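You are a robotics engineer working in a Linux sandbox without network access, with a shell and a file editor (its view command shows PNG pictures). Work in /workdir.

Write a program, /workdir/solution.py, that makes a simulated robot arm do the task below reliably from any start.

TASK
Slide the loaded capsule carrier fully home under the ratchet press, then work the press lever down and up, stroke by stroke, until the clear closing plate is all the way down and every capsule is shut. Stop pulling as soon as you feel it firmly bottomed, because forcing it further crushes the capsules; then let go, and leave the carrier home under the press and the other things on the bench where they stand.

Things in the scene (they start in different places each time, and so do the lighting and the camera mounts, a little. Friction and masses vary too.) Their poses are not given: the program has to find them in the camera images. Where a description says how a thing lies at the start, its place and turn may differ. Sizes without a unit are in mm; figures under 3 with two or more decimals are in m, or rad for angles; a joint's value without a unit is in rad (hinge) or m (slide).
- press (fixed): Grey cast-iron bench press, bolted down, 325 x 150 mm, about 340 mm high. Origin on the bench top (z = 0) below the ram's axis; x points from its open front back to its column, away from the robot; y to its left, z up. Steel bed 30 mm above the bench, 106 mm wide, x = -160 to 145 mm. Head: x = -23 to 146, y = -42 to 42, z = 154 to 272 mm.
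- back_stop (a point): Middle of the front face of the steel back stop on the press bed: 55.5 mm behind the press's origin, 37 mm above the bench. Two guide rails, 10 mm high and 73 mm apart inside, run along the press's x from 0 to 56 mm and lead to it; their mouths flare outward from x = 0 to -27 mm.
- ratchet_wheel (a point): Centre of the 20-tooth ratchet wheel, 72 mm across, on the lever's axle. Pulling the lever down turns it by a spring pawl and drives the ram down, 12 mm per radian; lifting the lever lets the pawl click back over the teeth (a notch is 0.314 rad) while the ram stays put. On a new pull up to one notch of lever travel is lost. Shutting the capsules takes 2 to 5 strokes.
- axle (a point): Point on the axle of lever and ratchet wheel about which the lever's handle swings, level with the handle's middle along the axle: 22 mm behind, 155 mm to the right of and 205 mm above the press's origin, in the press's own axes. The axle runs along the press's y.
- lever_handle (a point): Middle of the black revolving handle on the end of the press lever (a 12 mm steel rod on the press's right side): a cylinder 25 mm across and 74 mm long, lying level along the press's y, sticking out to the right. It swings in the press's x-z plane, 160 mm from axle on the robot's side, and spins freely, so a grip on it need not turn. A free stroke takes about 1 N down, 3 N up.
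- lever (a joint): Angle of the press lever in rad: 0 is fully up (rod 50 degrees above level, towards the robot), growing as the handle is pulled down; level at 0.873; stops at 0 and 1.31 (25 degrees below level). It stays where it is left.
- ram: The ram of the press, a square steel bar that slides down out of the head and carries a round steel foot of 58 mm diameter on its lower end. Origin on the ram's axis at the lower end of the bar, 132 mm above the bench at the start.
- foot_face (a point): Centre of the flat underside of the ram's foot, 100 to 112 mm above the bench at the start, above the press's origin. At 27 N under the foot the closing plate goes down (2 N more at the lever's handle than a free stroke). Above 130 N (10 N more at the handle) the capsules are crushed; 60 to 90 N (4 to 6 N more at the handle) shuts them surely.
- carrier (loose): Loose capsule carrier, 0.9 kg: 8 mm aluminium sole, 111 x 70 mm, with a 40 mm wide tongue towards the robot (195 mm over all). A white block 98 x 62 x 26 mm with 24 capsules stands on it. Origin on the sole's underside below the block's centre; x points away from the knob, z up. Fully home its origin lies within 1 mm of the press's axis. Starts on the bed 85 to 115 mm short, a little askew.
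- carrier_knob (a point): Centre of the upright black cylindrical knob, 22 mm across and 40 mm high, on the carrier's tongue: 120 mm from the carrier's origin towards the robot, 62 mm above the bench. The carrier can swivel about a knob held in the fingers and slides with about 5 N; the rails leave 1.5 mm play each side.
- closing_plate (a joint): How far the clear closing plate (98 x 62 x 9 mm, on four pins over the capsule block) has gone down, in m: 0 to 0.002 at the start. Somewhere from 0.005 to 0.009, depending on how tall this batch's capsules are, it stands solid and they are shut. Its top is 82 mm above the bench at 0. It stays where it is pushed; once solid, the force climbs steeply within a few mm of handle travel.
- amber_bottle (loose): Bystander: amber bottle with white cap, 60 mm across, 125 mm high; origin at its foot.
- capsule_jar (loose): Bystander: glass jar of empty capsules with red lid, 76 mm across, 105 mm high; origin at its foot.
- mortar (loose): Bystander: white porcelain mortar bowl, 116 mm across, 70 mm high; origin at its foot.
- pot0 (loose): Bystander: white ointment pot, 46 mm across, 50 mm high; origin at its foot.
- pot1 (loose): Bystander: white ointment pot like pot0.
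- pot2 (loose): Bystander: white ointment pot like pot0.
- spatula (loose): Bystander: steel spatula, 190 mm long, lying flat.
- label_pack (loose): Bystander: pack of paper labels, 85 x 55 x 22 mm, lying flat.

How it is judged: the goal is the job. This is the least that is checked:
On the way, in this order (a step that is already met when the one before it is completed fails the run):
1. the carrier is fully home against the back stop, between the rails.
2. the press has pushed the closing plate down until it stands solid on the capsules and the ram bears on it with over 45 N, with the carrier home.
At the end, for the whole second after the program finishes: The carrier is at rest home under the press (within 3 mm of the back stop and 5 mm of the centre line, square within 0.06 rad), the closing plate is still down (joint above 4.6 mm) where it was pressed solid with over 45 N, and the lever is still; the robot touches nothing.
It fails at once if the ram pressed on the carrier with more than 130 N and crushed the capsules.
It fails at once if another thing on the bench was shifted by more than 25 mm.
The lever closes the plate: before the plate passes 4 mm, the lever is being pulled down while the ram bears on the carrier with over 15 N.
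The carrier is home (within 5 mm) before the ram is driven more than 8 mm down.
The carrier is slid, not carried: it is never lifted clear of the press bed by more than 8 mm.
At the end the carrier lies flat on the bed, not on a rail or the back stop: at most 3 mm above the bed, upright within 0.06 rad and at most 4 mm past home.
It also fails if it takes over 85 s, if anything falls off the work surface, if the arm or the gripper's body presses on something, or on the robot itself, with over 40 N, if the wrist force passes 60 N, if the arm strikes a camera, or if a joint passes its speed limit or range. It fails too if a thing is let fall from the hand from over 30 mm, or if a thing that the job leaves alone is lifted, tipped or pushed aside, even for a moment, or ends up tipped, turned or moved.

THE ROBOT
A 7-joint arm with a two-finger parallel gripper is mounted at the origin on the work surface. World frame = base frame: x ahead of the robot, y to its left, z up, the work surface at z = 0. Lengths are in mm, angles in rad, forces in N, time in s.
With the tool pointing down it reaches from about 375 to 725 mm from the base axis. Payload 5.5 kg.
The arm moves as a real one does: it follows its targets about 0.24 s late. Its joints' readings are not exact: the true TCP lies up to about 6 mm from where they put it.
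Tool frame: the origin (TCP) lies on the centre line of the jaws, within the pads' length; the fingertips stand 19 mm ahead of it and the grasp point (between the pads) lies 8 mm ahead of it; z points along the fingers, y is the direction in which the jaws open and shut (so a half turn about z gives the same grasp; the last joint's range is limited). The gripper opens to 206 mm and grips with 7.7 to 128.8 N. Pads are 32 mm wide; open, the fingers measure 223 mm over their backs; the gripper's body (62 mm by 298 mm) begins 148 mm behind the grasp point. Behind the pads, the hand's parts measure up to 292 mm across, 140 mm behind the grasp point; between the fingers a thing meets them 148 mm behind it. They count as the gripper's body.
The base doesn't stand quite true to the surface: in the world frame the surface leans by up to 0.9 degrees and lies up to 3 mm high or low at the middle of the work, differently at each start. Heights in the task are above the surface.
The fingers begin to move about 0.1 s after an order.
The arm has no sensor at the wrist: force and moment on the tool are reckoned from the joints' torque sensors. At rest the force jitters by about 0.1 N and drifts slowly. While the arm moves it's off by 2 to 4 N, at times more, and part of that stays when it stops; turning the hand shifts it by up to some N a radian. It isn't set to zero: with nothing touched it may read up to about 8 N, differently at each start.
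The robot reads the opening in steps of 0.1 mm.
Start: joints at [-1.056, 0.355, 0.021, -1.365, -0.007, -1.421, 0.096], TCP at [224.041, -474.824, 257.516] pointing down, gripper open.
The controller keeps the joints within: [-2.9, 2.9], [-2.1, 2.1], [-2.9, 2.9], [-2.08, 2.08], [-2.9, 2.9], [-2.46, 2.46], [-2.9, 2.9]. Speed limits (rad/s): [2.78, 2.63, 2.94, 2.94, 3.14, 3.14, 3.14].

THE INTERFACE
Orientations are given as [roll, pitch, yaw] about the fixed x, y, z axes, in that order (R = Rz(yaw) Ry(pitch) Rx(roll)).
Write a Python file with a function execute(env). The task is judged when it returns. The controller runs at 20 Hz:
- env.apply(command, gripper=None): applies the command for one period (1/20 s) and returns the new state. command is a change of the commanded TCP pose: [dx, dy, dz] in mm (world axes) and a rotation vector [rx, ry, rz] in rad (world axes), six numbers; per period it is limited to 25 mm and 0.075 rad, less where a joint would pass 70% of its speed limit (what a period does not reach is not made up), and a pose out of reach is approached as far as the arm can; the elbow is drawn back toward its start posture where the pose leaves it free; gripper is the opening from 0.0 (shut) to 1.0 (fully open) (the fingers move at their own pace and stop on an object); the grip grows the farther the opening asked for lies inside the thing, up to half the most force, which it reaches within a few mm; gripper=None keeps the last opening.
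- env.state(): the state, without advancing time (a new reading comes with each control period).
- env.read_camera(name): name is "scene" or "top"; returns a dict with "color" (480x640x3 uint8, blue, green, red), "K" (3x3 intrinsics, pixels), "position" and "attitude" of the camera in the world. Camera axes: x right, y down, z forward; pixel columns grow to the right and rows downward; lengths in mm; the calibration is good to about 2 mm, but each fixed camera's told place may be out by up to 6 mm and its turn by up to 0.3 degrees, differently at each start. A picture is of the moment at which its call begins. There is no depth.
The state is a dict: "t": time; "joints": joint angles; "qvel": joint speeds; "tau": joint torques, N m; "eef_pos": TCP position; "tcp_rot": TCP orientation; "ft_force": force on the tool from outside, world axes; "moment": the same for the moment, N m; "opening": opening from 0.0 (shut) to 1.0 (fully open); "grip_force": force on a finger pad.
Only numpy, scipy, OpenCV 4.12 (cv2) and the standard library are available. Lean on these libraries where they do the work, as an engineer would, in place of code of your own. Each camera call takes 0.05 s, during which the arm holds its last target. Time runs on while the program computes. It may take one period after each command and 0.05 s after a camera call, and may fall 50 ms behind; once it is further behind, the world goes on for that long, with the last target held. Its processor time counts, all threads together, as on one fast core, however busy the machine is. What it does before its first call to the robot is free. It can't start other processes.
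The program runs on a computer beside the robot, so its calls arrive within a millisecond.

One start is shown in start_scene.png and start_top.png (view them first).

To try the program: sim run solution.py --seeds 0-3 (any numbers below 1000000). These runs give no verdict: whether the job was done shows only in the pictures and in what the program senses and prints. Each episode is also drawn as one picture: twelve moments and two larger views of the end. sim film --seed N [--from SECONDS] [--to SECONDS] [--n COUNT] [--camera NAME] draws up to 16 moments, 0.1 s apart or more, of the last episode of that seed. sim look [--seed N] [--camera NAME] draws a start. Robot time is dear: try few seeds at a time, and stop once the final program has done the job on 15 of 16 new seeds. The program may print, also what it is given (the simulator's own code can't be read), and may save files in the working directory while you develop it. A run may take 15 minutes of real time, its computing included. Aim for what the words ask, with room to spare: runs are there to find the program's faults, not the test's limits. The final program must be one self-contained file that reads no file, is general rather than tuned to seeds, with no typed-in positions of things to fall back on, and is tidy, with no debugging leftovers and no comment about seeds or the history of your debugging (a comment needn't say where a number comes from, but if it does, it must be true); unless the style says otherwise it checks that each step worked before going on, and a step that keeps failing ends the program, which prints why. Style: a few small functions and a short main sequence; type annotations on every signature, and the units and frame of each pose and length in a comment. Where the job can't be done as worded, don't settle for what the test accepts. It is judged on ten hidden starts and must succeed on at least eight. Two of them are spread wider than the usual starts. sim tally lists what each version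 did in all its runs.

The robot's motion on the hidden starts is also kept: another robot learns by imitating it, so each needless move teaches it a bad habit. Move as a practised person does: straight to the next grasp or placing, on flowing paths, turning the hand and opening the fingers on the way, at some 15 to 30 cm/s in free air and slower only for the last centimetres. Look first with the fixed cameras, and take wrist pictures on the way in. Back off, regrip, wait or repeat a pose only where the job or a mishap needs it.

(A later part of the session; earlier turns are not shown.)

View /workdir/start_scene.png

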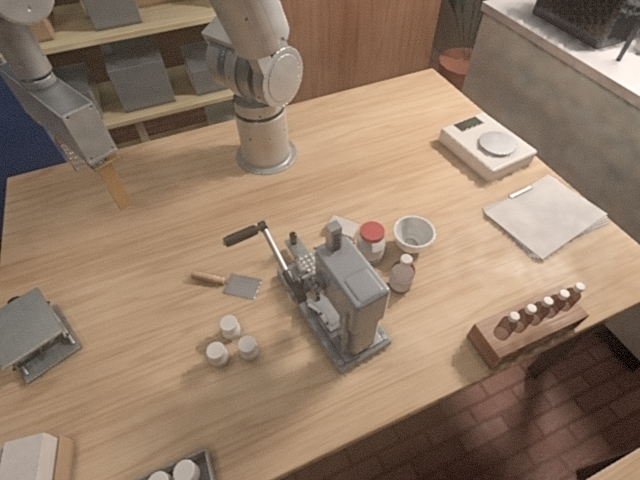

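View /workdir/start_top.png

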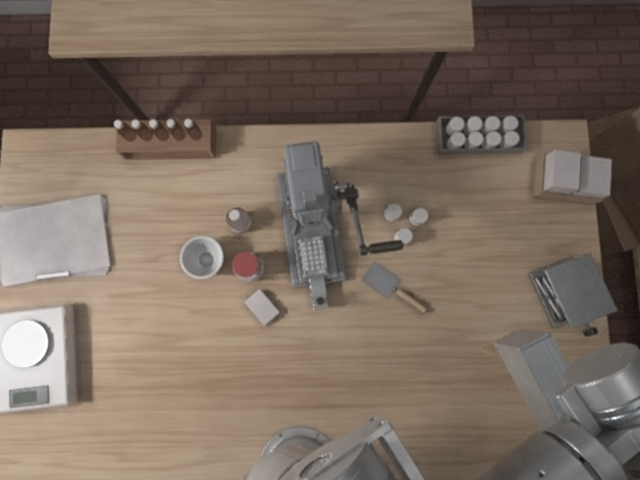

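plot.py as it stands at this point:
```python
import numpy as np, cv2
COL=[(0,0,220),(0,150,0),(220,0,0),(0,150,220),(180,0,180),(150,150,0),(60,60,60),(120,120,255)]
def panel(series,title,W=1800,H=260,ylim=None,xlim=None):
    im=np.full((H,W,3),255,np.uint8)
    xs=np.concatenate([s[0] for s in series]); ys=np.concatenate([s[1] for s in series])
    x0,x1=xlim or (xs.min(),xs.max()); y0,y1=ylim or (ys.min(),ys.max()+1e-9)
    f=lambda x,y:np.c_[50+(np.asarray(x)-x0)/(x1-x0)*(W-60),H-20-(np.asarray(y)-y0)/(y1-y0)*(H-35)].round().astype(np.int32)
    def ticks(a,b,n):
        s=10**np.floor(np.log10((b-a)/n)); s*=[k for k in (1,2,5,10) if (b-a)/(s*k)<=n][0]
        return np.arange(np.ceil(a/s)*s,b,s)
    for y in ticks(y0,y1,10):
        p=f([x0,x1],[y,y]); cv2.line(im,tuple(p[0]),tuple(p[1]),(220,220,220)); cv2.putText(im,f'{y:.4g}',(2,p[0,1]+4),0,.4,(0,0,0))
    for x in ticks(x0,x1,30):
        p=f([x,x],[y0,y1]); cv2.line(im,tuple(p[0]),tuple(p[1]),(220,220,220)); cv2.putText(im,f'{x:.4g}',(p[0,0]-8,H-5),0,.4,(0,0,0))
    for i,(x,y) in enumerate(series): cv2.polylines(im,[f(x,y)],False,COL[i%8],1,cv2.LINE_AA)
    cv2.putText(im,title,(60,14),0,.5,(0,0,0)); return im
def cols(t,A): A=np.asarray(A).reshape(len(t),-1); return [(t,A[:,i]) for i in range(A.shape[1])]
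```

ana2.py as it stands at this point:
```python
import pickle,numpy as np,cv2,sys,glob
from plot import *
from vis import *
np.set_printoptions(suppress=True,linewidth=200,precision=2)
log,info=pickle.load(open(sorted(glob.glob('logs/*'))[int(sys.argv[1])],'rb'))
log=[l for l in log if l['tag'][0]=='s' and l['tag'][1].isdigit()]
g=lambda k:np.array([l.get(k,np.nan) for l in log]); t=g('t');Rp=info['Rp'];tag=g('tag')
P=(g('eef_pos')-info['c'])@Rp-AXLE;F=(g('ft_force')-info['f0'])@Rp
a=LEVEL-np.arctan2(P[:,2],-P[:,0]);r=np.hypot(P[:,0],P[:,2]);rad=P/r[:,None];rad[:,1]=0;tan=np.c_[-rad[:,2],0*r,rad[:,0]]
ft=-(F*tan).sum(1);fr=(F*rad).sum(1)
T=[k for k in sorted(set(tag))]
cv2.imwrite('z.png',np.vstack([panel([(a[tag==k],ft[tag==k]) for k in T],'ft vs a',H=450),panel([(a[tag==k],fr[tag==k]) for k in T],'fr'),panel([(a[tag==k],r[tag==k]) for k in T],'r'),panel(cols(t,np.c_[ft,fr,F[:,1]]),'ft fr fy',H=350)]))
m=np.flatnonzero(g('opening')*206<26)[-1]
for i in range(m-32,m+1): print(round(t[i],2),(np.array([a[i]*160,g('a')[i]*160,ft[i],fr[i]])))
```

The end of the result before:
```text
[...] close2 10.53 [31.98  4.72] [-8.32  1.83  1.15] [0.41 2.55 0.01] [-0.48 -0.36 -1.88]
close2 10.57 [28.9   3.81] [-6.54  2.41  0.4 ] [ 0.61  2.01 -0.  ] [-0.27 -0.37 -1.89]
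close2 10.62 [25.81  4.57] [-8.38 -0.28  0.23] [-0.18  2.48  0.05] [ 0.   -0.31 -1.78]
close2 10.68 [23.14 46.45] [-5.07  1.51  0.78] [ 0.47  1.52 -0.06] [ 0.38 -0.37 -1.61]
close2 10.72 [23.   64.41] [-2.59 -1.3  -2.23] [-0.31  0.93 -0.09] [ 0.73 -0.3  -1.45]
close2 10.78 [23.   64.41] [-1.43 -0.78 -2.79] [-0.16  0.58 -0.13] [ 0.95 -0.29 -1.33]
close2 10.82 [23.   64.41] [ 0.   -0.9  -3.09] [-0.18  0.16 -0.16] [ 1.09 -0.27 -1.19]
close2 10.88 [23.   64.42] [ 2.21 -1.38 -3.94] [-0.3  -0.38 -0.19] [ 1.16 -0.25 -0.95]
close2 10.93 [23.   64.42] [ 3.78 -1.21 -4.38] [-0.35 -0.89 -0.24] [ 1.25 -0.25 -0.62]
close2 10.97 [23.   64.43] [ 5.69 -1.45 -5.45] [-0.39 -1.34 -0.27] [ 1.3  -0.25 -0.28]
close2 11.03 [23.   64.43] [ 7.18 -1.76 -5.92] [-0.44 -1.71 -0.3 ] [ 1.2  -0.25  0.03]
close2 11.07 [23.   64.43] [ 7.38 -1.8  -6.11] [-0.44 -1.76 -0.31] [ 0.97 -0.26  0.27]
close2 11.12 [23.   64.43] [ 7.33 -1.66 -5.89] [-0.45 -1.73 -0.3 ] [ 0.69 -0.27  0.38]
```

```bash
cd /workdir; cat > solution.py <<'E'
"""Slide the capsule carrier home under the ratchet press and work the lever until it bottoms.

Units: mm, rad, N, s. "World" is the robot's base frame; "press frame" has its origin on the bench
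under the ram, x towards the column and z up. A hand pose is the world-frame vector
[x, y, z (mm, TCP), yaw, tilt (rad)]: pointing down, then tilted about the axis along which the jaws shut.
"""
from dataclasses import dataclass
from typing import Any, Callable

import cv2
import numpy as np
from scipy.interpolate import BSpline
from scipy.ndimage import map_coordinates
from scipy.optimize import least_squares
from scipy.spatial.transform import Rotation

Array = np.ndarray

# Robot (mm)
DT = 0.05                          # s, control period
FULL_OPENING = 206.0
GRASP_AHEAD = 8.0                  # grasp point ahead of the TCP
WRIST_BEHIND = 450.0               # wrist behind the TCP
SHOULDER = np.array([0, 0, 333.0])  # world
MIN_REACH = 437.0                  # shoulder to wrist; any closer and the elbow nears its limit
JAW_CLEARANCE = 36.0               # extra opening when the fingers pass a thing

# Press and carrier (mm, press frame); the boxes are the outlines as the cameras see them
BASE_BOX = np.array([[-170, -74, 0], [149, 74, 18.0]])
HEAD_BOX = np.array([[-23, -38.5, 154], [140.5, 38.5, 271]])
AXLE = np.array([22, -155, 205.0])
LEVER_LENGTH, HANDLE_WIDTH = 160.0, 25.0
KNOB_WIDTH, KNOB_GRASP_Z, KNOB_HOME_X = 22.0, 68.0, -120.0

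# Hand at the knob (rad): turned and leant back so that its body fits between lever and head
KNOB_YAW, KNOB_TILT = -0.72, 0.18

# Lever angles (rad)
LEVEL = 0.873
STROKE_END = 1.21                  # short of the lever's own stop, which would feel like bottoming
STROKE_GAIN = 3 * 0.314            # three notches a stroke
PAWL_MARGIN = 0.08                 # extra lift for the pawl to drop in
SURELY_FREE = 1.45                 # wheel turn within which the foot cannot reach the plate
MAX_TURN = 4.0                     # wheel turn by which the plate must have bottomed

# Pull at the handle above a free stroke's (N)
PLATE_PULL, EASE_PULL, BOTTOM_PULL = 0.9, 3.2, 5.0

TRIES = 3


class Setback(Exception):
    """A step did not work."""


# ---------------------------------------------------------------- seeing

class View:
    """One picture, as 'woodiness' (warm colour, blind to shadows) and log brightness."""

    def __init__(self, shot: dict) -> None:
        bgr = shot["color"].astype(np.float32)
        blue, red = bgr[..., 0], bgr[..., 2]
        self.wood = cv2.GaussianBlur((red - blue) / (red + blue + 10), (0, 0), 0.8)
        self.light = np.log(cv2.GaussianBlur(bgr.mean(2), (0, 0), 0.6) + 20)
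        self.position = np.asarray(shot["position"])  # mm, world
        self.matrix = Rotation.from_euler("xyz", shot["attitude"]).as_matrix() @ shot["K"].T
        self.shift = np.zeros(2)  # px, takes up the error of the camera's told pose

    def pixels(self, points: Array) -> Array:
        """Project points (mm, world)."""
        rays = (points - self.position) @ self.matrix
        return rays[..., :2] / rays[..., 2:] + self.shift


@dataclass
class Scene:
    press: Array  # [x, y, z (mm), roll, pitch, yaw (rad)], world
    lever: float  # rad
    knob: Array   # grasp point, mm, press frame
    skew: float   # rad, the carrier's heading in the press frame


def axes(press: Array) -> Array:
    """The press's axes as columns, in the world frame."""
    return Rotation.from_euler("xyz", press[3:6]).as_matrix()


def to_world(press: Array, points: Array) -> Array:
    """Points (mm) from the press frame to the world frame."""
    return points @ axes(press).T + press[:3]


def grid(xs: Any, ys: Any, zs: Any) -> Array:
    """All combinations of the coordinates, one point a row."""
    return np.stack(np.meshgrid(xs, ys, zs), -1).reshape(-1, 3).astype(float)


def sample(image: Array, pixels: Array) -> Array:
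    return map_coordinates(image, [pixels[..., 1], pixels[..., 0]], order=1, mode="nearest")


def rod(angle: Any) -> Array:
    """Unit vector (press frame) from axle to handle at a lever angle (rad)."""
    rise = LEVEL - np.asarray(angle)
    return np.stack([-np.cos(rise), 0 * rise, np.sin(rise)], -1)


def search_press(top: View) -> Array:
    """Rough press pose (world): where, within the arm's reach, its outline is grey inside only."""
    grey = np.clip((np.median(top.wood[::4, ::4]) - top.wood - 0.04) / 0.08, 0, 1)
    grey = cv2.GaussianBlur(grey, (0, 0), 2)
    along = np.linspace(0.1, 0.9, 4)
    rim = np.array([[(u, 0), (u, 1), (0, u), (1, u)] for u in along]).reshape(-1, 2)
    places = grid(np.arange(450, 900, 12), np.arange(-350, 350, 12), 0)  # mm, world

    def greyness(yaw: float, grow: float) -> Array:
        outline = [np.c_[low[:2] - grow + rim * (high[:2] - low[:2] + 2 * grow), [high[2]] * len(rim)]
                   for low, high in (BASE_BOX, HEAD_BOX)]
        points = places[:, None] + Rotation.from_euler("z", yaw).apply(np.vstack(outline))
        return cv2.remap(grey, top.pixels(points).astype(np.float32), None, cv2.INTER_LINEAR).mean(1)

    yaws = np.arange(-0.63, 0.64, 0.07)
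    scores = np.array([2 * greyness(yaw, -14) - greyness(yaw, 14) for yaw in yaws])
    turn, place = np.unravel_index(scores.argmax(), scores.shape)
    return np.r_[places[place], 0, 0, yaws[turn]]


def outline_edges(view: View, press: Array, reach: float) -> tuple[Array, Array, Array]:
    """Outline points (mm, press frame), the grey-to-wood edge within reach of each (px), its normal."""
    offsets = np.arange(-reach, reach + 0.1, 0.25)
    found = []
    for box in (BASE_BOX, HEAD_BOX):
        corners = grid(*box.T)
        seen = view.pixels(to_world(press, corners))
        hull = cv2.convexHull(seen.astype(np.float32), returnPoints=False).ravel()
        for i, j in zip(hull, np.roll(hull, -1)):
            du, dv = seen[j] - seen[i]
            length = np.hypot(du, dv)
            normal = np.array([dv, -du]) / length
            points = corners[i] + np.outer(np.arange(4, length - 4, 2) / length, corners[j] - corners[i])
            scan = view.pixels(to_world(press, points))[:, None] + np.outer(offsets, normal)
            rise = sample(view.wood, scan + 1.5 * normal) - sample(view.wood, scan - 1.5 * normal)
            found += [(points[k], scan[k, best], normal) for k, best in enumerate(rise.argmax(1))
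                      if rise[k, best] > 0.05 and 0 < best < len(offsets) - 1]
    if len(found) < 50:
        raise Setback("the press's outline was not seen")
    return tuple(np.array(column) for column in zip(*found))


def fit_press(views: list[View]) -> Array:
    """Press pose (world) fitted to both pictures; also sets each view's pixel shift."""
    spread = np.r_[np.inf, np.inf, 2, 0.007, 0.007, np.inf, [1.6] * 4]  # priors: mm, rad, px

    def residuals(x: Array, edges: list) -> Array:
        terms = [x / spread]
        for view, shift, (points, seen, normals) in zip(views, x[6:].reshape(2, 2), edges):
            view.shift = shift
            miss = ((view.pixels(to_world(x, points)) - seen) * normals).sum(1)
            terms.append(0.6 * miss / (1 + (miss / 0.7) ** 2) ** 0.35)  # discounts stray edges
        return np.concatenate(terms)

    x = np.r_[search_press(views[0]), np.zeros(4)]
    for reach in (8, 4, 2.5):
        edges = [outline_edges(view, x, reach) for view in views]
        x = least_squares(residuals, x, args=(edges,), x_scale="jac", ftol=1e-4).x
        residuals(x, edges)
    return x[:6]


def find_lever(views: list[View], press: Array) -> float:
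    """Lever angle (rad) at which both cameras see a dark bar of the handle's width."""
    angle, slack, _ = grid(np.arange(-0.03, 1.33, 0.006), np.arange(-6, 7), 0).T  # rad, mm
    middles = AXLE + (LEVER_LENGTH + slack)[:, None] * rod(angle)
    spine = to_world(press, middles[:, None] + grid(0, np.linspace(-25, 25, 7), 0))
    score = np.exp(-(slack / 10) ** 2)
    for view in views:
        across = np.cross(spine - view.position, axes(press)[:, 1])
        across /= np.linalg.norm(across, axis=-1, keepdims=True)
        light = [sample(view.light, view.pixels(spine + r * across)).mean(1) for r in (-15, -9, 9, 15)]
        flanks = np.array([light[0] - light[1], light[3] - light[2]])
        score *= np.maximum(flanks.mean(0) + flanks.min(0), 0)
    if score.max() < 0.1:
        raise Setback("the lever's handle was not seen")
    return float(angle[score.argmax()])


def find_carrier(top: View, press: Array) -> tuple[Array, float]:
    """Knob (mm, press frame) as a dark disc, and heading (rad) from the block and its capsules."""
    def light(points: Array) -> Array:
        return sample(top.light, top.pixels(to_world(press, points)))

    spots = grid(np.arange(-270, -110), np.arange(-45, 46), 72)
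    ring = Rotation.from_euler("z", np.arange(12) * np.pi / 6).apply([1, 0, 0])
    around, within = (light(spots[:, None] + r * ring) for r in (15, 6))
    contrast = np.sort(around, 1)[:, :6].mean(1) - within.mean(1)
    if contrast.max() < 0.2:
        raise Setback("the carrier's knob was not seen")
    foot = spots[contrast.argmax()] * [1, 1, 0]

    skews = np.arange(-0.2, 0.2, 0.004)
    turns = Rotation.from_euler("z", -skews).as_matrix()
    rows, sides = np.arange(85, 156, 14), np.arange(75, 166, 6)  # mm ahead of the knob
    capsules, gaps, block, bed = (light(foot + points @ turns).mean(1) for points in (
        grid(rows, [-21, -7, 7, 21], 70), grid(rows[1:] - 7, [-14, 0, 14], 70),
        grid(sides, [-27, 27], 66), grid(sides, [-37, 37], 50)))
    return foot + [0, 0, KNOB_GRASP_Z], float(skews[np.argmax(capsules - gaps + (block - bed) / 2)])


def survey(env: Any) -> Scene:
    views = [View(env.read_camera(name)) for name in ("top", "scene")]
    press = fit_press(views)
    return Scene(press, find_lever(views, press), *find_carrier(views[0], press))


# ---------------------------------------------------------------- moving

def attitude(pose: Array) -> Rotation:
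    return Rotation.from_euler("xyz", [np.pi, -pose[4], pose[3]])


def moved(pose: Array, shift: Any) -> Array:
    """The hand pose shifted by a world vector (mm)."""
    return pose + np.r_[shift, 0, 0]


def ahead(pose: Array, distance: float) -> Array:
    """The hand pose shifted along the fingers (mm)."""
    return moved(pose, attitude(pose).apply([0, 0, distance]))


def ramp(speed: float, limit: float, distance: float, braking: float = 350.0) -> float:
    """Next speed (mm/s): rising gently to a limit, and able to stop in a distance (mm; braking mm/s^2)."""
    return min(speed + 600 * DT, limit, np.sqrt(2 * braking * max(distance, 0)) + 1)


class Arm:
    """Keeps the commanded hand pose (world) and the latest state."""

    def __init__(self, env: Any) -> None:
        self.env = env
        self.state = env.state()
        self.pose = np.r_[self.state["eef_pos"], self.state["tcp_rot"][2], 0]
        self.start = self.pose

    @property
    def opening(self) -> float:  # mm
        return self.state["opening"] * FULL_OPENING

    def step(self, pose: Array, opening: float | None = None) -> None:
        """Command a hand pose, and an opening (mm), for one period."""
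        turn = (attitude(pose) * attitude(self.pose).inv()).as_rotvec()
        gripper = None if opening is None else opening / FULL_OPENING
        self.state = self.env.apply(np.r_[pose[:3] - self.pose[:3], turn], gripper)
        self.pose = pose

    def hold(self, periods: int, opening: float | None = None) -> None:
        for _ in range(periods):
            self.step(self.pose, opening)

    def sweep(self, poses: list[Array], opening: float) -> None:
        """One flowing move to the last hand pose, rounding the others; stops if it meets anything."""
        controls = np.array([self.pose, *poses])
        degree = min(3, len(poses))
        knots = np.r_[[0] * degree, np.linspace(0, 1, len(controls) - degree + 1), [1] * degree]
        path = BSpline(knots, controls, degree)(np.linspace(0, 1, 200))
        way = np.r_[0, np.linalg.norm(np.diff(path, axis=0) * [1, 1, 1, 220, 220], axis=1).cumsum()]  # mm
        done = speed = 0.0
        while done < way[-1]:
            speed = ramp(speed, 270, way[-1] - done)
            done += speed * DT
            self.step(np.array([np.interp(done, way, column) for column in path.T]), opening)
            if done > 15 and np.linalg.norm(self.state["ft_force"]) > 30:
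                self.step(np.r_[self.state["eef_pos"], self.pose[3:]])
                raise Setback("the hand met something on its way")


def grip(arm: Arm, width: float, squeeze: float) -> Array:
    """Close on a thing (width, squeeze in mm) without shoving it: the hand centres itself on the
    first finger's touch. Returns the force reading with nothing touched (N, world)."""
    opening = width + 24
    arm.hold(5, opening)
    free = [arm.state]
    while arm.state["grip_force"] < 0.1 and opening > width - 6:
        free.append(arm.state)
        opening -= 1.6
        arm.step(arm.pose, opening)
    if arm.state["grip_force"] < 0.1:
        raise Setback("the fingers closed on nothing")
    if np.linalg.norm(arm.state["eef_pos"] - arm.pose[:3]) > 8:
        raise Setback("the hand did not reach its grasp")

    opening, touch = arm.opening, [arm.state]
    if opening > width + 3:
        for _ in range(2):
            arm.step(arm.pose, opening)
            touch.append(arm.state)
        # A light touch shows its side better in the moment than in the force.
        twist = sum(s["moment"] - free[-1]["moment"] for s in touch)
        across, jaws, _ = attitude(arm.pose).as_matrix().T
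        gap = max(arm.opening - width, 0)
        centred = moved(arm.pose, -np.sign(twist @ across) * jaws * gap / 2)
        for pose in np.linspace(arm.pose, centred, 4)[1:]:
            arm.step(pose)
        for opening in np.linspace(opening, width, 5)[1:]:
            arm.step(arm.pose, opening)
    arm.hold(4, width - squeeze)
    if abs(arm.opening - width) > 4 or arm.state["grip_force"] < 5:
        raise Setback(f"the grip is not on a thing {width:.0f} mm wide")
    return np.mean([s["ft_force"] for s in free[-5:]], axis=0)


def let_go(arm: Arm, width: float) -> None:
    """Open the fingers clear of a thing (mm wide)."""
    arm.hold(4, width + JAW_CLEARANCE)


# ---------------------------------------------------------------- the carrier

def knob_pose(press: Array, knob: Array, skew: float, tilt: float) -> Array:
    """Hand pose that holds the knob (mm, press frame) of a carrier with that heading (rad)."""
    return ahead(np.r_[to_world(press, knob), press[5] + KNOB_YAW + skew, tilt], -GRASP_AHEAD)


def slide(arm: Arm, scene: Scene, zero: Array) -> None:
    """Square the held carrier and push it to the back stop, yielding to rails and bed."""
    first_tilt, frame = arm.pose[4], axes(scene.press)
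    give = arm.pose[:3] - knob_pose(scene.press, scene.knob, scene.skew, first_tilt)[:3]  # mm, world
    travel = max(KNOB_HOME_X - scene.knob[0], 1.0)  # mm
    done = speed = 0.0
    while done < travel + 15:
        force = (arm.state["ft_force"] - zero) @ frame  # N, press frame
        if done > travel - 6 and force[0] < -12:
            return
        if force[0] < -25:
            arm.sweep([moved(arm.pose, -25 * frame[:, 0])], KNOB_WIDTH - 1)
            raise Setback("the carrier jammed short of home")
        give += frame @ ((force - np.clip(force, -2, 2)) * [0, 0.5, 0.3]) * DT
        speed = max(ramp(speed, 90 if force[0] > -12 else 0, travel - 7 - done, 110), 9)
        done += speed * DT
        askew = max(1 - done / 40, 0)
        knob = scene.knob * [1, askew, 1] + [done, 0, 0]
        tilt = np.interp(done, [0, travel], [first_tilt, KNOB_TILT])
        arm.step(moved(knob_pose(scene.press, knob, scene.skew * askew, tilt), give))
    raise Setback("the back stop was not felt")


def seat_carrier(arm: Arm, scene: Scene) -> None:
    for tilt in np.linspace(KNOB_TILT, 0, 19):  # as much lean as the elbow allows
        grasp = knob_pose(scene.press, scene.knob, scene.skew, tilt)
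        if np.linalg.norm(ahead(grasp, -WRIST_BEHIND)[:3] - SHOULDER) > MIN_REACH:
            break
    past_lever = moved(grasp, axes(scene.press) @ [-40, -150, 190])
    arm.sweep([past_lever, ahead(grasp, -160), grasp], KNOB_WIDTH + JAW_CLEARANCE)
    slide(arm, scene, grip(arm, KNOB_WIDTH, squeeze=1))  # lightly, so that the rails can steer it
    let_go(arm, KNOB_WIDTH)


# ---------------------------------------------------------------- the lever

class Lever:
    """The held lever. Its circle is refined from the hand's own path, by a Kalman filter on the centre."""

    def __init__(self, arm: Arm, scene: Scene, zero: Array) -> None:
        self.arm, self.zero, self.frame = arm, zero, axes(scene.press)
        self.centre = arm.state["eef_pos"] @ self.frame - LEVER_LENGTH * rod(scene.lever)  # mm, press axes
        down = rod(scene.lever + np.pi / 2)
        self.doubt = 25 * np.outer(down, down) + np.diag([0.5, 0, 0.5])  # mm^2
        self.speed = 0.0  # mm/s

    def angle_of(self, position: Array) -> float:
        """Lever angle (rad) with the TCP at a position (mm, world)."""
        x, _, z = position @ self.frame - self.centre
        return LEVEL - np.arctan2(z, -x)

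    @property
    def angle(self) -> float:  # rad
        return self.angle_of(self.arm.state["eef_pos"])

    @property
    def pull(self) -> float:  # N, with which the hand drives the handle down its circle
        return (self.zero - self.arm.state["ft_force"]) @ self.frame @ rod(self.angle + np.pi / 2)

    def swing(self, goal: float, limit: float, lead: float = np.inf) -> bool:
        """One period towards an angle (rad) at up to a speed (mm/s), with the command at most
        a lead (mm) below the hand. Returns whether the command is at the goal."""
        offset, out = self.arm.state["eef_pos"] @ self.frame - self.centre, rod(self.angle)
        gain = self.doubt @ out / (out @ self.doubt @ out + 0.4)
        self.centre += gain * (offset @ out - LEVER_LENGTH) + [0, 0.1 * offset[1], 0]
        self.doubt += np.diag([1e-3, 0, 1e-3]) - np.outer(gain, out @ self.doubt)

        angle = self.angle_of(self.arm.pose[:3])
        left = (goal - angle) * LEVER_LENGTH  # mm
        self.speed = ramp(self.speed, limit, abs(left))
        angle += np.clip(left, -self.speed * DT, self.speed * DT) / LEVER_LENGTH
        angle = min(angle, self.angle + lead / LEVER_LENGTH)
        self.arm.step(np.r_[self.frame @ (self.centre + LEVER_LENGTH * rod(angle)), self.arm.pose[3:]])
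        if self.arm.state["grip_force"] < 5:
            raise Setback("the handle slipped out of the fingers")
        if np.linalg.norm(self.arm.state["ft_force"] - self.zero) > 40:
            raise Setback("the lever binds")
        return abs(goal - angle) < 0.003


class Feel:
    """Judges the pull against the free pull, which it learns while the foot cannot yet touch the plate."""

    def __init__(self) -> None:
        self.free: list[float] = []  # N
        self.extra = [0.0, 0.0]      # N above the free pull, last two readings
        self.load = 0.0              # N mm, running evidence (CUSUM) that the plate is being pushed

    def note(self, pull: float, turn: float, way: float) -> None:
        """Take in the pull (N) at a wheel turn (rad), after a handle way (mm) with the pawl engaged."""
        if turn < SURELY_FREE:
            self.free.append(pull)
        else:
            self.extra = [self.extra[1], pull - np.median(self.free)]
            self.load = max(self.load + (self.extra[1] - PLATE_PULL) * way, 0)

    def pace(self, turn: float) -> tuple[float, float]:
        """Handle speed (mm/s) and command lead (mm) that still allow stopping short of crushing."""
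        speed = np.interp(self.load, [1.5, 6], [np.interp(SURELY_FREE - turn, [0.1, 0.3], [50, 130]), 12])
        lead = np.interp(self.extra[1], [EASE_PULL, EASE_PULL + 1], [4.5, 1.2])
        return speed, lead if self.extra[1] > EASE_PULL else np.inf

    @property
    def bottomed(self) -> bool:
        return np.mean(self.extra) > BOTTOM_PULL


def pull_down(lever: Lever, feel: Feel, bite: float, turned: float) -> bool:
    """One down stroke; the pawl bites at a lever angle with the wheel so far turned (both rad).
    Returns whether the plate bottomed."""
    top, deadline = lever.angle, lever.arm.state["t"] + 25
    while lever.angle < STROKE_END - 0.02:
        before = lever.angle
        lever.swing(STROKE_END, *feel.pace(turned + before - bite))
        top = min(top, lever.angle)
        if lever.angle > top + 0.03:  # past the friction's reversal
            feel.note(lever.pull, turned + lever.angle - bite, (lever.angle - before) * LEVER_LENGTH * (before > bite))
        if feel.bottomed:
            return True
        if lever.arm.state["t"] > deadline:
            raise Setback("the lever does not go down")
    return False


def take_handle(arm: Arm, scene: Scene) -> Lever:
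    handle = to_world(scene.press, AXLE + LEVER_LENGTH * rod(scene.lever))
    grasp = np.r_[handle, scene.press[5] - np.pi / 2, 0]
    clear = ahead(arm.pose, -170)
    over = np.r_[clear[:2], max(handle[2] + 85, 340), (clear[3:] + grasp[3:]) / 2]
    arm.sweep([clear, over, ahead(grasp, -90), ahead(grasp, -45), grasp], HANDLE_WIDTH + JAW_CLEARANCE)
    return Lever(arm, scene, grip(arm, HANDLE_WIDTH, squeeze=4))


def shut_capsules(lever: Lever) -> None:
    """Work the lever until the plate is felt to stand solid."""
    feel, bite, turned = Feel(), lever.angle, 0.0  # rad; turned is the most the wheel can have turned
    while not pull_down(lever, feel, bite, turned):
        turned += STROKE_END - bite
        bite = STROKE_END - STROKE_GAIN
        if turned > MAX_TURN:
            raise Setback("the plate never stood solid")
        while not lever.swing(bite - PAWL_MARGIN, 150):
            pass
    if turned + lever.angle - bite < SURELY_FREE + 0.25:
        raise Setback("the ram was stopped too early for the plate to be down")


# ---------------------------------------------------------------- main sequence

def withdraw(arm: Arm, rise: float) -> None:
    """Stop pushing, open the fingers and draw them back (mm)."""
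    arm.step(np.r_[arm.state["eef_pos"], arm.pose[3:]], HANDLE_WIDTH + JAW_CLEARANCE)
    let_go(arm, HANDLE_WIDTH)
    arm.sweep([ahead(arm.pose, -rise)], HANDLE_WIDTH + JAW_CLEARANCE)


def attempt(arm: Arm, step: Callable[[Arm, Scene], Any], scene: Scene | None) -> tuple[Any, Scene]:
    """Do a step, looking first if need be; after a setback clear the cameras' view and look again."""
    for _ in range(TRIES):
        try:
            scene = scene or survey(arm.env)
            return step(arm, scene), scene
        except Setback as why:
            print(f"{step.__name__}: {why}")
            if scene:
                withdraw(arm, max(400 - arm.pose[2], 20))
                arm.sweep([moved(arm.start, [0, 0, 150]), arm.start], HANDLE_WIDTH + JAW_CLEARANCE)
                arm.hold(6)
            scene = None
    raise Setback(f"{step.__name__} failed {TRIES} times")


def execute(env: Any) -> None:
    arm = Arm(env)
    try:
        _, scene = attempt(arm, seat_carrier, None)
        lever, _ = attempt(arm, take_handle, scene)
        try:
            shut_capsules(lever)
        finally:
            withdraw(arm, 60)
            arm.hold(6)
        print("Done: the carrier is home and the plate bottomed.")
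    except Setback as why:
        print(f"Stopped: {why}")
E
cat > wrap.txt <<'E'


_execute=execute
def execute(env):
    import pickle,os,sys
    log=[];info={}
    _step=Arm.step;_sv=survey
    def step(self,pose,opening=None):
        _step(self,pose,opening);f=sys._getframe(1);tags=[];e={}
        while f: 
            tags.append(f.f_code.co_name)
            if f.f_code.co_name=='pull_down':
                L=f.f_locals;e=dict(a=L['lever'].angle,pull=L['lever'].pull,load=L['feel'].load,turned=L['turned'],bite=L['bite'],base=np.median(L['feel'].free or [0]))
            if f.f_code.co_name=='swing': info['lev']=f.f_locals['self']
            if f.f_code.co_name=='slide': e={k:f.f_locals.get(k) for k in ('done','travel')};e['give']=f.f_locals['give'].copy();info['zero_k']=f.f_locals['zero']
            f=f.f_back
        if 'lev' in info: l=info['lev'];e.update(centre=l.centre.copy(),a=l.angle,pull=l.pull);info['zero']=l.zero
        tag=next((t for t in tags if t in('grip','slide','pull_down','shut_capsules','let_go','withdraw','take_handle','seat_carrier')),'')
        log.append(dict(self.state,cp=pose.copy(),tag=tag,**e))
    Arm.step=step
    def sv(env):
        s=_sv(env);info.update(x=s.press,Rp=axes(s.press),a0=s.lever,K=s.knob,skew=s.skew);return s
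    globals()['survey']=sv
    try:_execute(env)
    finally:
        Arm.step=_step;globals()['survey']=_sv
        info.pop('lev',0);info['end']=[env.read_camera(n) for n in('top','scene')]
        n=len(os.listdir('/workdir/logs'));print('log',n);pickle.dump((log,info),open('/workdir/logs/l%03d.pkl'%n,'wb'))
E
cat > tv4.py <<'E'
import numpy as np;np.set_printoptions(suppress=True,linewidth=200,precision=3)
import pickle,glob,time
import solution as S
from solution import *
class E:
    def __init__(s,d):s.d=d
    def read_camera(s,n):return s.d[n][0]
scenes=[]
for f in sorted(glob.glob('data/g*.pkl')):
    t=time.time();s=survey(E(pickle.load(open(f,'rb'))));print(s.press,round(s.lever,3),s.knob,round(s.skew,3),round(time.time()-t,2));scenes.append(s)
E
python3 tv4.py
cat > clear.py <<'E'
# offline clearance of hand (boxes) to press (point cloud) along the planned paths, ideal arm
import numpy as np, solution as S
from solution import *
rng=np.random.default_rng(0)
class Env:
    def state(s): return dict(eef_pos=np.array([224.,-474.8,257.5]),tcp_rot=np.array([np.pi,0,-1.13]),ft_force=np.zeros(3),opening=1)
class A(Arm):
    def step(s,p,o=None):
        s.rec.append((s.tag,p,np.linalg.norm(p[:3]-s.pose[:3]),(attitude(p)*attitude(s.pose).inv()).magnitude()));s.pose=p
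        if s.tag=='slide' and (p[:3]-s.sc.press[:3])@axes(s.sc.press)[:,0]>-121: s.state['ft_force']=-15*axes(s.sc.press)[:,0]
        else: s.state['ft_force']=np.zeros(3)
def g(arm,w,squeeze): arm.tag='slide' if w==22 else 'x';return np.zeros(3)
S.grip=g;S.Lever=lambda *a:0
def box(a,b,n=8): return grid(*[np.linspace(i,j,n) for i,j in zip(a,b)])
res={}
for i in range(150):
    y=rng.uniform(-200,200);pr=np.array([rng.uniform(610,710),y,0,0,0,rng.uniform(-.3,.3)]);a=rng.uniform(0,.8)
    sc=Scene(pr,a,np.array([rng.uniform(-240,-200),rng.uniform(-15,15),68]),rng.uniform(-.09,.09))
    h=AXLE+160*rod(a)
    ob={'head':np.vstack([box([-23,-42,154],[146,42,272]),box([-34,-33,150],[-23,33,260]),box([-14,-14,270],[14,14,342]),box([-10,42,170],[10,60,250])]),
        'lever':np.vstack([box(h+[-12,40,-12],h+[12,60,12],4),np.linspace(h,AXLE,20)+[0,56,0],box([-14,-120,170],[58,-42,245])]),'handle':box(h-[12,37,12],h+[12,37,12],5)}
    arm=A(Env());arm.rec=[];arm.sc=sc;arm.tag='toknob';seat_carrier(arm,sc);arm.tag='tohandle';take_handle(arm,sc)
    H=to_world(pr,h)
    for tag,p,d,r in arm.rec:
        R=attitude(p).as_matrix()
        for n,P in ob.items():
            q=(to_world(pr,P)-p[:3])@R
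            for hn,lo,hi in (('body',[-31,-149,-260],[31,149,-132]),('fing',[-16,-40,-140],[16,40,19])):
                if n=='handle' and hn=='fing' and np.linalg.norm(p[:2]-H[:2])<8 and tag=='tohandle':continue
                if n=='lever' and hn=='fing' and np.linalg.norm(p[:2]-H[:2])<8: continue
                c=np.linalg.norm(np.maximum(np.maximum(lo-q,q-hi),0),axis=1).min();k=(tag,n,hn)
                if c<res.get(k,(1e9,))[0]:res[k]=(round(c),round(a,2))
        k=(tag,'reach');c=np.linalg.norm(ahead(p,-450)[:3]-SHOULDER);res[k]=(min(c,res.get(k,(1e9,0))[0]),max(c,res.get(k,(0,0))[1]))
        k=(tag,'step');res[k]=np.maximum(res.get(k,(0,0)),(d,r))
for k in sorted(res):print(k,res[k])
E
python3 clear.py
```

```text
[686.469  41.29    1.035   0.004   0.003  -0.199] 0.372 [-211.   -2.   68.] 0.056 0.31
[684.718  41.903  -0.671  -0.     -0.002   0.173] 0.438 [-227.   -1.   68.] 0.008 0.29
[673.875   4.944   0.269   0.005   0.003  -0.164] 0.642 [-217.    9.   68.] -0.048 0.32
[650.81  -64.063  -0.641  -0.     -0.002   0.034] 0.6 [-232.    3.   68.] -0.036 0.3
[683.784 -21.426   0.953  -0.01    0.001  -0.17 ] 0.462 [-216.    2.   68.] -0.024 0.3
[639.296  97.58   -1.024   0.008   0.001  -0.09 ] 0.318 [-233.    5.   68.] -0.044 0.31
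[661.17  108.469  -0.405   0.008   0.001  -0.109] 0.18 [-225.   -4.   68.] 0.072 0.31
[630.036  50.116  -0.467   0.001   0.002  -0.044] 0.192 [-205.    4.   68.] -0.016 0.33
[636.601  85.152  -1.015  -0.004  -0.001   0.115] 0.678 [-210.   -1.   68.] -0.004 0.32
[639.626  -1.213   0.392   0.003   0.007   0.109] 0.264 [-214.   -3.   68.] 0.064 0.32
[690.723  -5.141  -0.348   0.002   0.     -0.145] 0.564 [-220.  -13.   68.] 0.072 0.3
[651.146  55.496  -1.038  -0.004  -0.004  -0.183] 0.036 [-230.   10.   68.] -0.036 0.31
[663.671 138.948  -0.767  -0.006  -0.001  -0.128] 0.306 [-225.    1.   68.] -0.032 0.22
[659.963  85.137   0.278  -0.001   0.006  -0.097] 0.474 [-232.   11.   68.] -0.052 0.21
[ 642.812 -111.032    0.403   -0.003    0.001    0.151] 0.156 [-218.   -2.   68.] 0.024 0.21
[663.225 154.385  -0.152   0.002   0.     -0.186] 0.342 [-219.   -5.   68.] 0.024 0.22
('slide', 'handle', 'body') (50, 0.79)
('slide', 'handle', 'fing') (93, 0.78)
('slide', 'head', 'body') (37, 0.01)
('slide', 'head', 'fing') (58, 0.53)
('slide', 'lever', 'body') (35, 0.79)
('slide', 'lever', 'fing') (70, 0.78)
('slide', 'reach') (np.float64(437.72144163077076), np.float64(613.0838257656019))
('slide', 'step') [4.80819095 0.01124313]
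('tohandle', 'handle', 'body') (50, 0.78)
('tohandle', 'handle', 'fing') (31, 0.04)
('tohandle', 'head', 'body') (37, 0.01)
('tohandle', 'head', 'fing') (56, 0.03)
('tohandle', 'lever', 'body') (35, 0.76)
('tohandle', 'lever', 'fing') (35, 0.42)
('tohandle', 'reach') (np.float64(470.7304380611873), np.float64(840.4500566310562))
('tohandle', 'step') [13.4611157  0.0466481]
('toknob', 'handle', 'body') (51, 0.02)
('toknob', 'handle', 'fing') (47, 0.79)
('toknob', 'head', 'body') (79, 0.16)
('toknob', 'head', 'fing') (135, 0.41)
('toknob', 'lever', 'body') (49, 0.02)
('toknob', 'lever', 'fing') (46, 0.79)
('toknob', 'reach') (np.float64(437.00683497903714), np.float64(644.8192500362035))
('toknob', 'step') [13.49089587  0.03410758]
```

```bash
cd /workdir; python3 - <<'E'
s=open('solution.py').read()
def rep(a,b):
    global s
    assert a in s,a
    s=s.replace(a,b)
rep('''under the ram, x towards the column and z up. A hand pose is the world-frame vector
[x, y, z (mm, TCP), yaw, tilt (rad)]: pointing down, then tilted about the axis along which the jaws shut.''','''under the ram, x towards the column and z up. A pose is [x, y, z (mm), roll, pitch, yaw (rad)] in the
world frame; a hand pose is the TCP's, and points straight down at roll = pi, pitch = 0.''')
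rep('''KNOB_YAW, KNOB_TILT = -0.72, 0.18
''','''KNOB_YAW, KNOB_TILT = -0.72, 0.18
# Hand at the handle (rad): leant back about the handle's axis to keep the raised lever in easy reach
HANDLE_LEAN = 0.2
''')
rep('''def attitude(pose: Array) -> Rotation:
    return Rotation.from_euler("xyz", [np.pi, -pose[4], pose[3]])


''','')
rep('''def axes(press: Array) -> Array:
    """The press's axes as columns, in the world frame."""
    return Rotation.from_euler("xyz", press[3:6]).as_matrix()''','''def axes(pose: Array) -> Array:
    """A pose's axes as columns, in the world frame."""
    return Rotation.from_euler("xyz", pose[3:6]).as_matrix()''')
rep("np.r_[shift, 0, 0]","np.r_[shift, 0, 0, 0]")
rep("attitude(pose).apply([0, 0, distance])","distance * axes(pose)[:, 2]")
rep('''np.r_[self.state["eef_pos"], self.state["tcp_rot"][2], 0]''','''np.r_[self.state["eef_pos"], self.state["tcp_rot"]]
        self.pose[3] %= 2 * np.pi''')
rep("(attitude(pose) * attitude(self.pose).inv()).as_rotvec()","Rotation.from_matrix(axes(pose) @ axes(self.pose).T).as_rotvec()")
rep("way = np.r_[0, np.linalg.norm(np.diff(path, axis=0) * [1, 1, 1, 220, 220], axis=1).cumsum()]  # mm","legs = np.diff(path, axis=0) * [1, 1, 1, 220, 220, 220]  # mm, a radian counting as 220\n        way = np.r_[0, np.linalg.norm(legs, axis=1).cumsum()]")
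rep("attitude(arm.pose).as_matrix().T","axes(arm.pose).T")
rep("press[5] + KNOB_YAW + skew, tilt]","np.pi, -tilt, press[5] + KNOB_YAW + skew]")
rep("first_tilt, frame = arm.pose[4]","first_tilt, frame = -arm.pose[4]")
rep("np.r_[handle, scene.press[5] - np.pi / 2, 0]","np.r_[handle, np.pi + HANDLE_LEAN, 0, scene.press[5] - np.pi / 2]")
open('solution.py','w').write(s)
s=open('clear.py').read()
rep("(attitude(p)*attitude(s.pose).inv()).magnitude()","Rotation.from_matrix(axes(p)@axes(s.pose).T).magnitude()")
rep("attitude(p).as_matrix()","axes(p)")
s=s.replace("np.linalg.norm(p[:2]-H[:2])<8","np.linalg.norm(((H-p[:3])@R)[:2])<8")
open('clear.py','w').write(s)
E
python3 clear.py | grep tohandle; cat solution.py wrap.txt > dev.py; sim run dev.py --seeds 0-3
cat > ana2.py <<'E'
import pickle,numpy as np,cv2,sys,glob
from plot import *
from solution import *
np.set_printoptions(suppress=True,linewidth=200,precision=2)
ims=[]
for n in sys.argv[1:]:
    log,info=pickle.load(open('logs/l%03d.pkl'%int(n),'rb'));Rp=info['Rp']
    print(n,'a0',round(info['a0'],2),[(l['tag'][:6],round(l['t'],1)) for l,m in zip(log[1:],log) if l['tag']!=m['tag']])
    sl=[l for l in log if l['tag']=='slide'];f=np.array([l['ft_force']-info['zero_k'] for l in sl])@Rp
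    print('  slide: travel %.1f done %.1f'%(sl[-1]['travel'],sl[-1]['done']),'give',sl[0]['give']@Rp,sl[-1]['give']@Rp,'max|f| before',abs(f[:-6]).max(0))
    L=[l for l in log if 'centre' in l]
    if not L: continue
    g=lambda k:np.array([l.get(k,np.nan) for l in L]);t=g('t');a=g('a');F=(g('ft_force')-info['zero'])@Rp;fr=(F*rod(a)).sum(1);dn=g('tag')=='pull_down';base=g('base')[dn][-1]
    hold=g('opening')*206<26;ex=g('pull')-base;i=np.flatnonzero(dn)[-1]
    print('  centre0',L[0]['centre']-info['x'][:3]@Rp-AXLE,'shift',L[i]['centre']-L[0]['centre'],'base %.2f'%base,'turn %.2f'%(L[i]['turned']+a[i]-L[i]['bite']),'amax %.3f'%a[hold].max(),'fr,fy',abs(fr).max().round(),abs(F[:,1]).max().round(),'\n  end',ex[i-7:i+6],'\n  way',(a[i-7:i+6]-a[i])*160)
    v=np.gradient(a,t)*160
    ims.append(panel([(t,ex),(t,v/25),(t,np.nan_to_num(g('load')).clip(0,40)/5),(t,fr/5)],f'{n}: extra, v/25, load/5, fr/5',H=330,ylim=(-7,8)))
cv2.imwrite('z.png',np.vstack(ims))
E
python3 ana2.py 1 2 3 4
```

View /workdir/z.png

```text
('tohandle', 'handle', 'body') (50, 0.78)
('tohandle', 'handle', 'fing') (29, 0.43)
('tohandle', 'head', 'body') (37, 0.01)
('tohandle', 'head', 'fing') (56, 0.03)
('tohandle', 'lever', 'body') (35, 0.76)
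('tohandle', 'lever', 'fing') (33, 0.43)
('tohandle', 'reach') (np.float64(470.72857145845904), np.float64(784.6726019591061))
('tohandle', 'step') [13.45907756  0.04622708]
seed 0: ran (37.84 s, 0.19 s of it while the program computed)
  peaks (forces smoothed over 0.04 s; joint_speed as a share of its limit): {'wrist_N': 27.78, 'joint_speed': 0.23}
  printed:
    Done: the carrier is home and the plate bottomed.
    log 2
seed 1: ran (41.99 s, 0.14 s of it while the program computed)
  peaks (forces smoothed over 0.04 s; joint_speed as a share of its limit): {'wrist_N': 21.44, 'joint_speed': 0.27}
  printed:
    Stopped: the lever does not go down
    log 4
seed 2: ran (27.59 s, 0.14 s of it while the program computed)
  peaks (forces smoothed over 0.04 s; joint_speed as a share of its limit): {'wrist_N': 24.51, 'joint_speed': 0.25}
  printed:
    Done: the carrier is home and the plate bottomed.
    log 1
seed 3: ran (38.36 s, 0.16 s of it while the program computed)
  peaks (forces smoothed over 0.04 s; joint_speed as a share of its limit): {'wrist_N': 31.25, 'joint_speed': 0.23}
  printed:
    Done: the carrier is home and the plate bottomed.
    log 3
seed 0 drawn, picture: /workdir/pics/film_22_0.png
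seed 1 drawn, picture: /workdir/pics/film_22_1.png
seed 2 drawn, picture: /workdir/pics/film_22_2.png
seed 3 drawn, picture: /workdir/pics/film_22_3.png
4 run
1 a0 0.64 [('grip', 3.3), ('slide', 4.6), ('let_go', 7.0), ('take_h', 7.2), ('grip', 9.6), ('pull_d', 11.2), ('shut_c', 12.8), ('pull_d', 14.1), ('shut_c', 16.1), ('pull_d', 17.4), ('withdr', 25.0), ('let_go', 25.1), ('withdr', 25.3), ('', 25.9)]
  slide: travel 97.0 done 99.1 give [-3.61 -3.74  0.09] [-3.61 -3.66  0.96] max|f| before [3.9  2.98 8.92]
  centre0 [-2.25 -0.31 -0.6 ] shift [-1.6   0.24 -6.19] base 2.07 turn 2.27 amax 1.191 fr,fy 21.0 17.0 
  end [ 4.28  4.4   3.97  3.48  3.43  3.19  4.83  5.28  4.67  4.52  0.09 -0.62 -0.73] 
  way [-0.28 -0.3  -0.3  -0.3  -0.3  -0.3  -0.24  0.    0.32  0.43  0.4   0.33  0.22]
2 a0 0.37 [('grip', 3.5), ('slide', 5.0), ('let_go', 7.3), ('take_h', 7.5), ('grip', 10.0), ('pull_d', 11.5), ('shut_c', 13.5), ('pull_d', 14.8), ('shut_c', 17.2), ('pull_d', 18.5), ('shut_c', 25.0), ('pull_d', 26.3), ('withdr', 35.3), ('let_go', 35.3), ('withdr', 35.5), ('', 36.2)]
  slide: travel 91.0 done 92.8 give [-1.26 -1.61  0.  ] [-1.26 -1.52  0.76] max|f| before [3.64 2.93 6.48]
  centre0 [-2.3  -0.35 -0.32] shift [ 0.42 -0.11  0.64] base 0.48 turn 3.19 amax 1.193 fr,fy 27.0 25.0 
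  end [ 3.55  3.09  2.75  2.49  2.    4.81  5.13  5.23  5.33  5.47 -0.43 -0.53 -0.78] 
  way [-0.53 -0.54 -0.55 -0.55 -0.56 -0.5  -0.28  0.    0.04  0.04  0.04 -0.01 -0.04]
3 a0 0.6 [('grip', 2.9), ('slide', 4.4), ('let_go', 6.9), ('take_h', 7.1), ('grip', 9.5), ('pull_d', 11.0), ('shut_c', 12.7), ('pull_d', 14.0), ('shut_c', 15.9), ('pull_d', 17.2), ('shut_c', 28.0), ('pull_d', 29.3), ('withdr', 35.8), ('let_go', 35.9), ('withdr', 36.1), ('', 36.7)]
  slide: travel 112.0 done 114.0 give [-1.4  -1.49  0.01] [-1.4  -1.45  2.21] max|f| before [ 6.14  2.34 16.21]
  centre0 [-4.5  -0.36 -0.79] shift [-1.67 -0.25 -5.64] base 0.24 turn 2.87 amax 1.192 fr,fy 22.0 27.0 
  end [ 2.43  2.52  2.4   3.24  3.71  4.5   5.35  5.36  5.41  5.38 -0.05 -0.13 -0.39] 
  way [-3.1  -2.57 -2.07 -1.56 -1.07 -0.6  -0.2   0.    0.   -0.01  0.05  0.1   0.15]
4 a0 0.43 [('grip', 3.2), ('slide', 4.5), ('let_go', 6.7), ('take_h', 6.9), ('grip', 9.4), ('pull_d', 11.0), ('shut_c', 13.1), ('pull_d', 14.4), ('withdr', 39.4), ('let_go', 39.5), ('withdr', 39.7), ('', 40.3)]
  slide: travel 107.0 done 107.2 give [-3.95 -4.57  0.01] [-3.95 -4.58 -0.79] max|f| before [4.17 2.02 4.27]
  centre0 [-1.66 -0.36 -0.06] shift [-1.03 -0.14 -2.25] base 1.31 turn 1.70 amax 1.192 fr,fy 16.0 22.0 
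  end [ 0.61  0.62  0.64  0.64  0.65  0.41  0.46  0.59  0.56  0.49 -1.06 -0.77 -0.59] 
  way [ 0.    0.01  0.    0.01  0.01  0.01  0.    0.    0.    0.01 -0.03 -0.04 -0.05]
```

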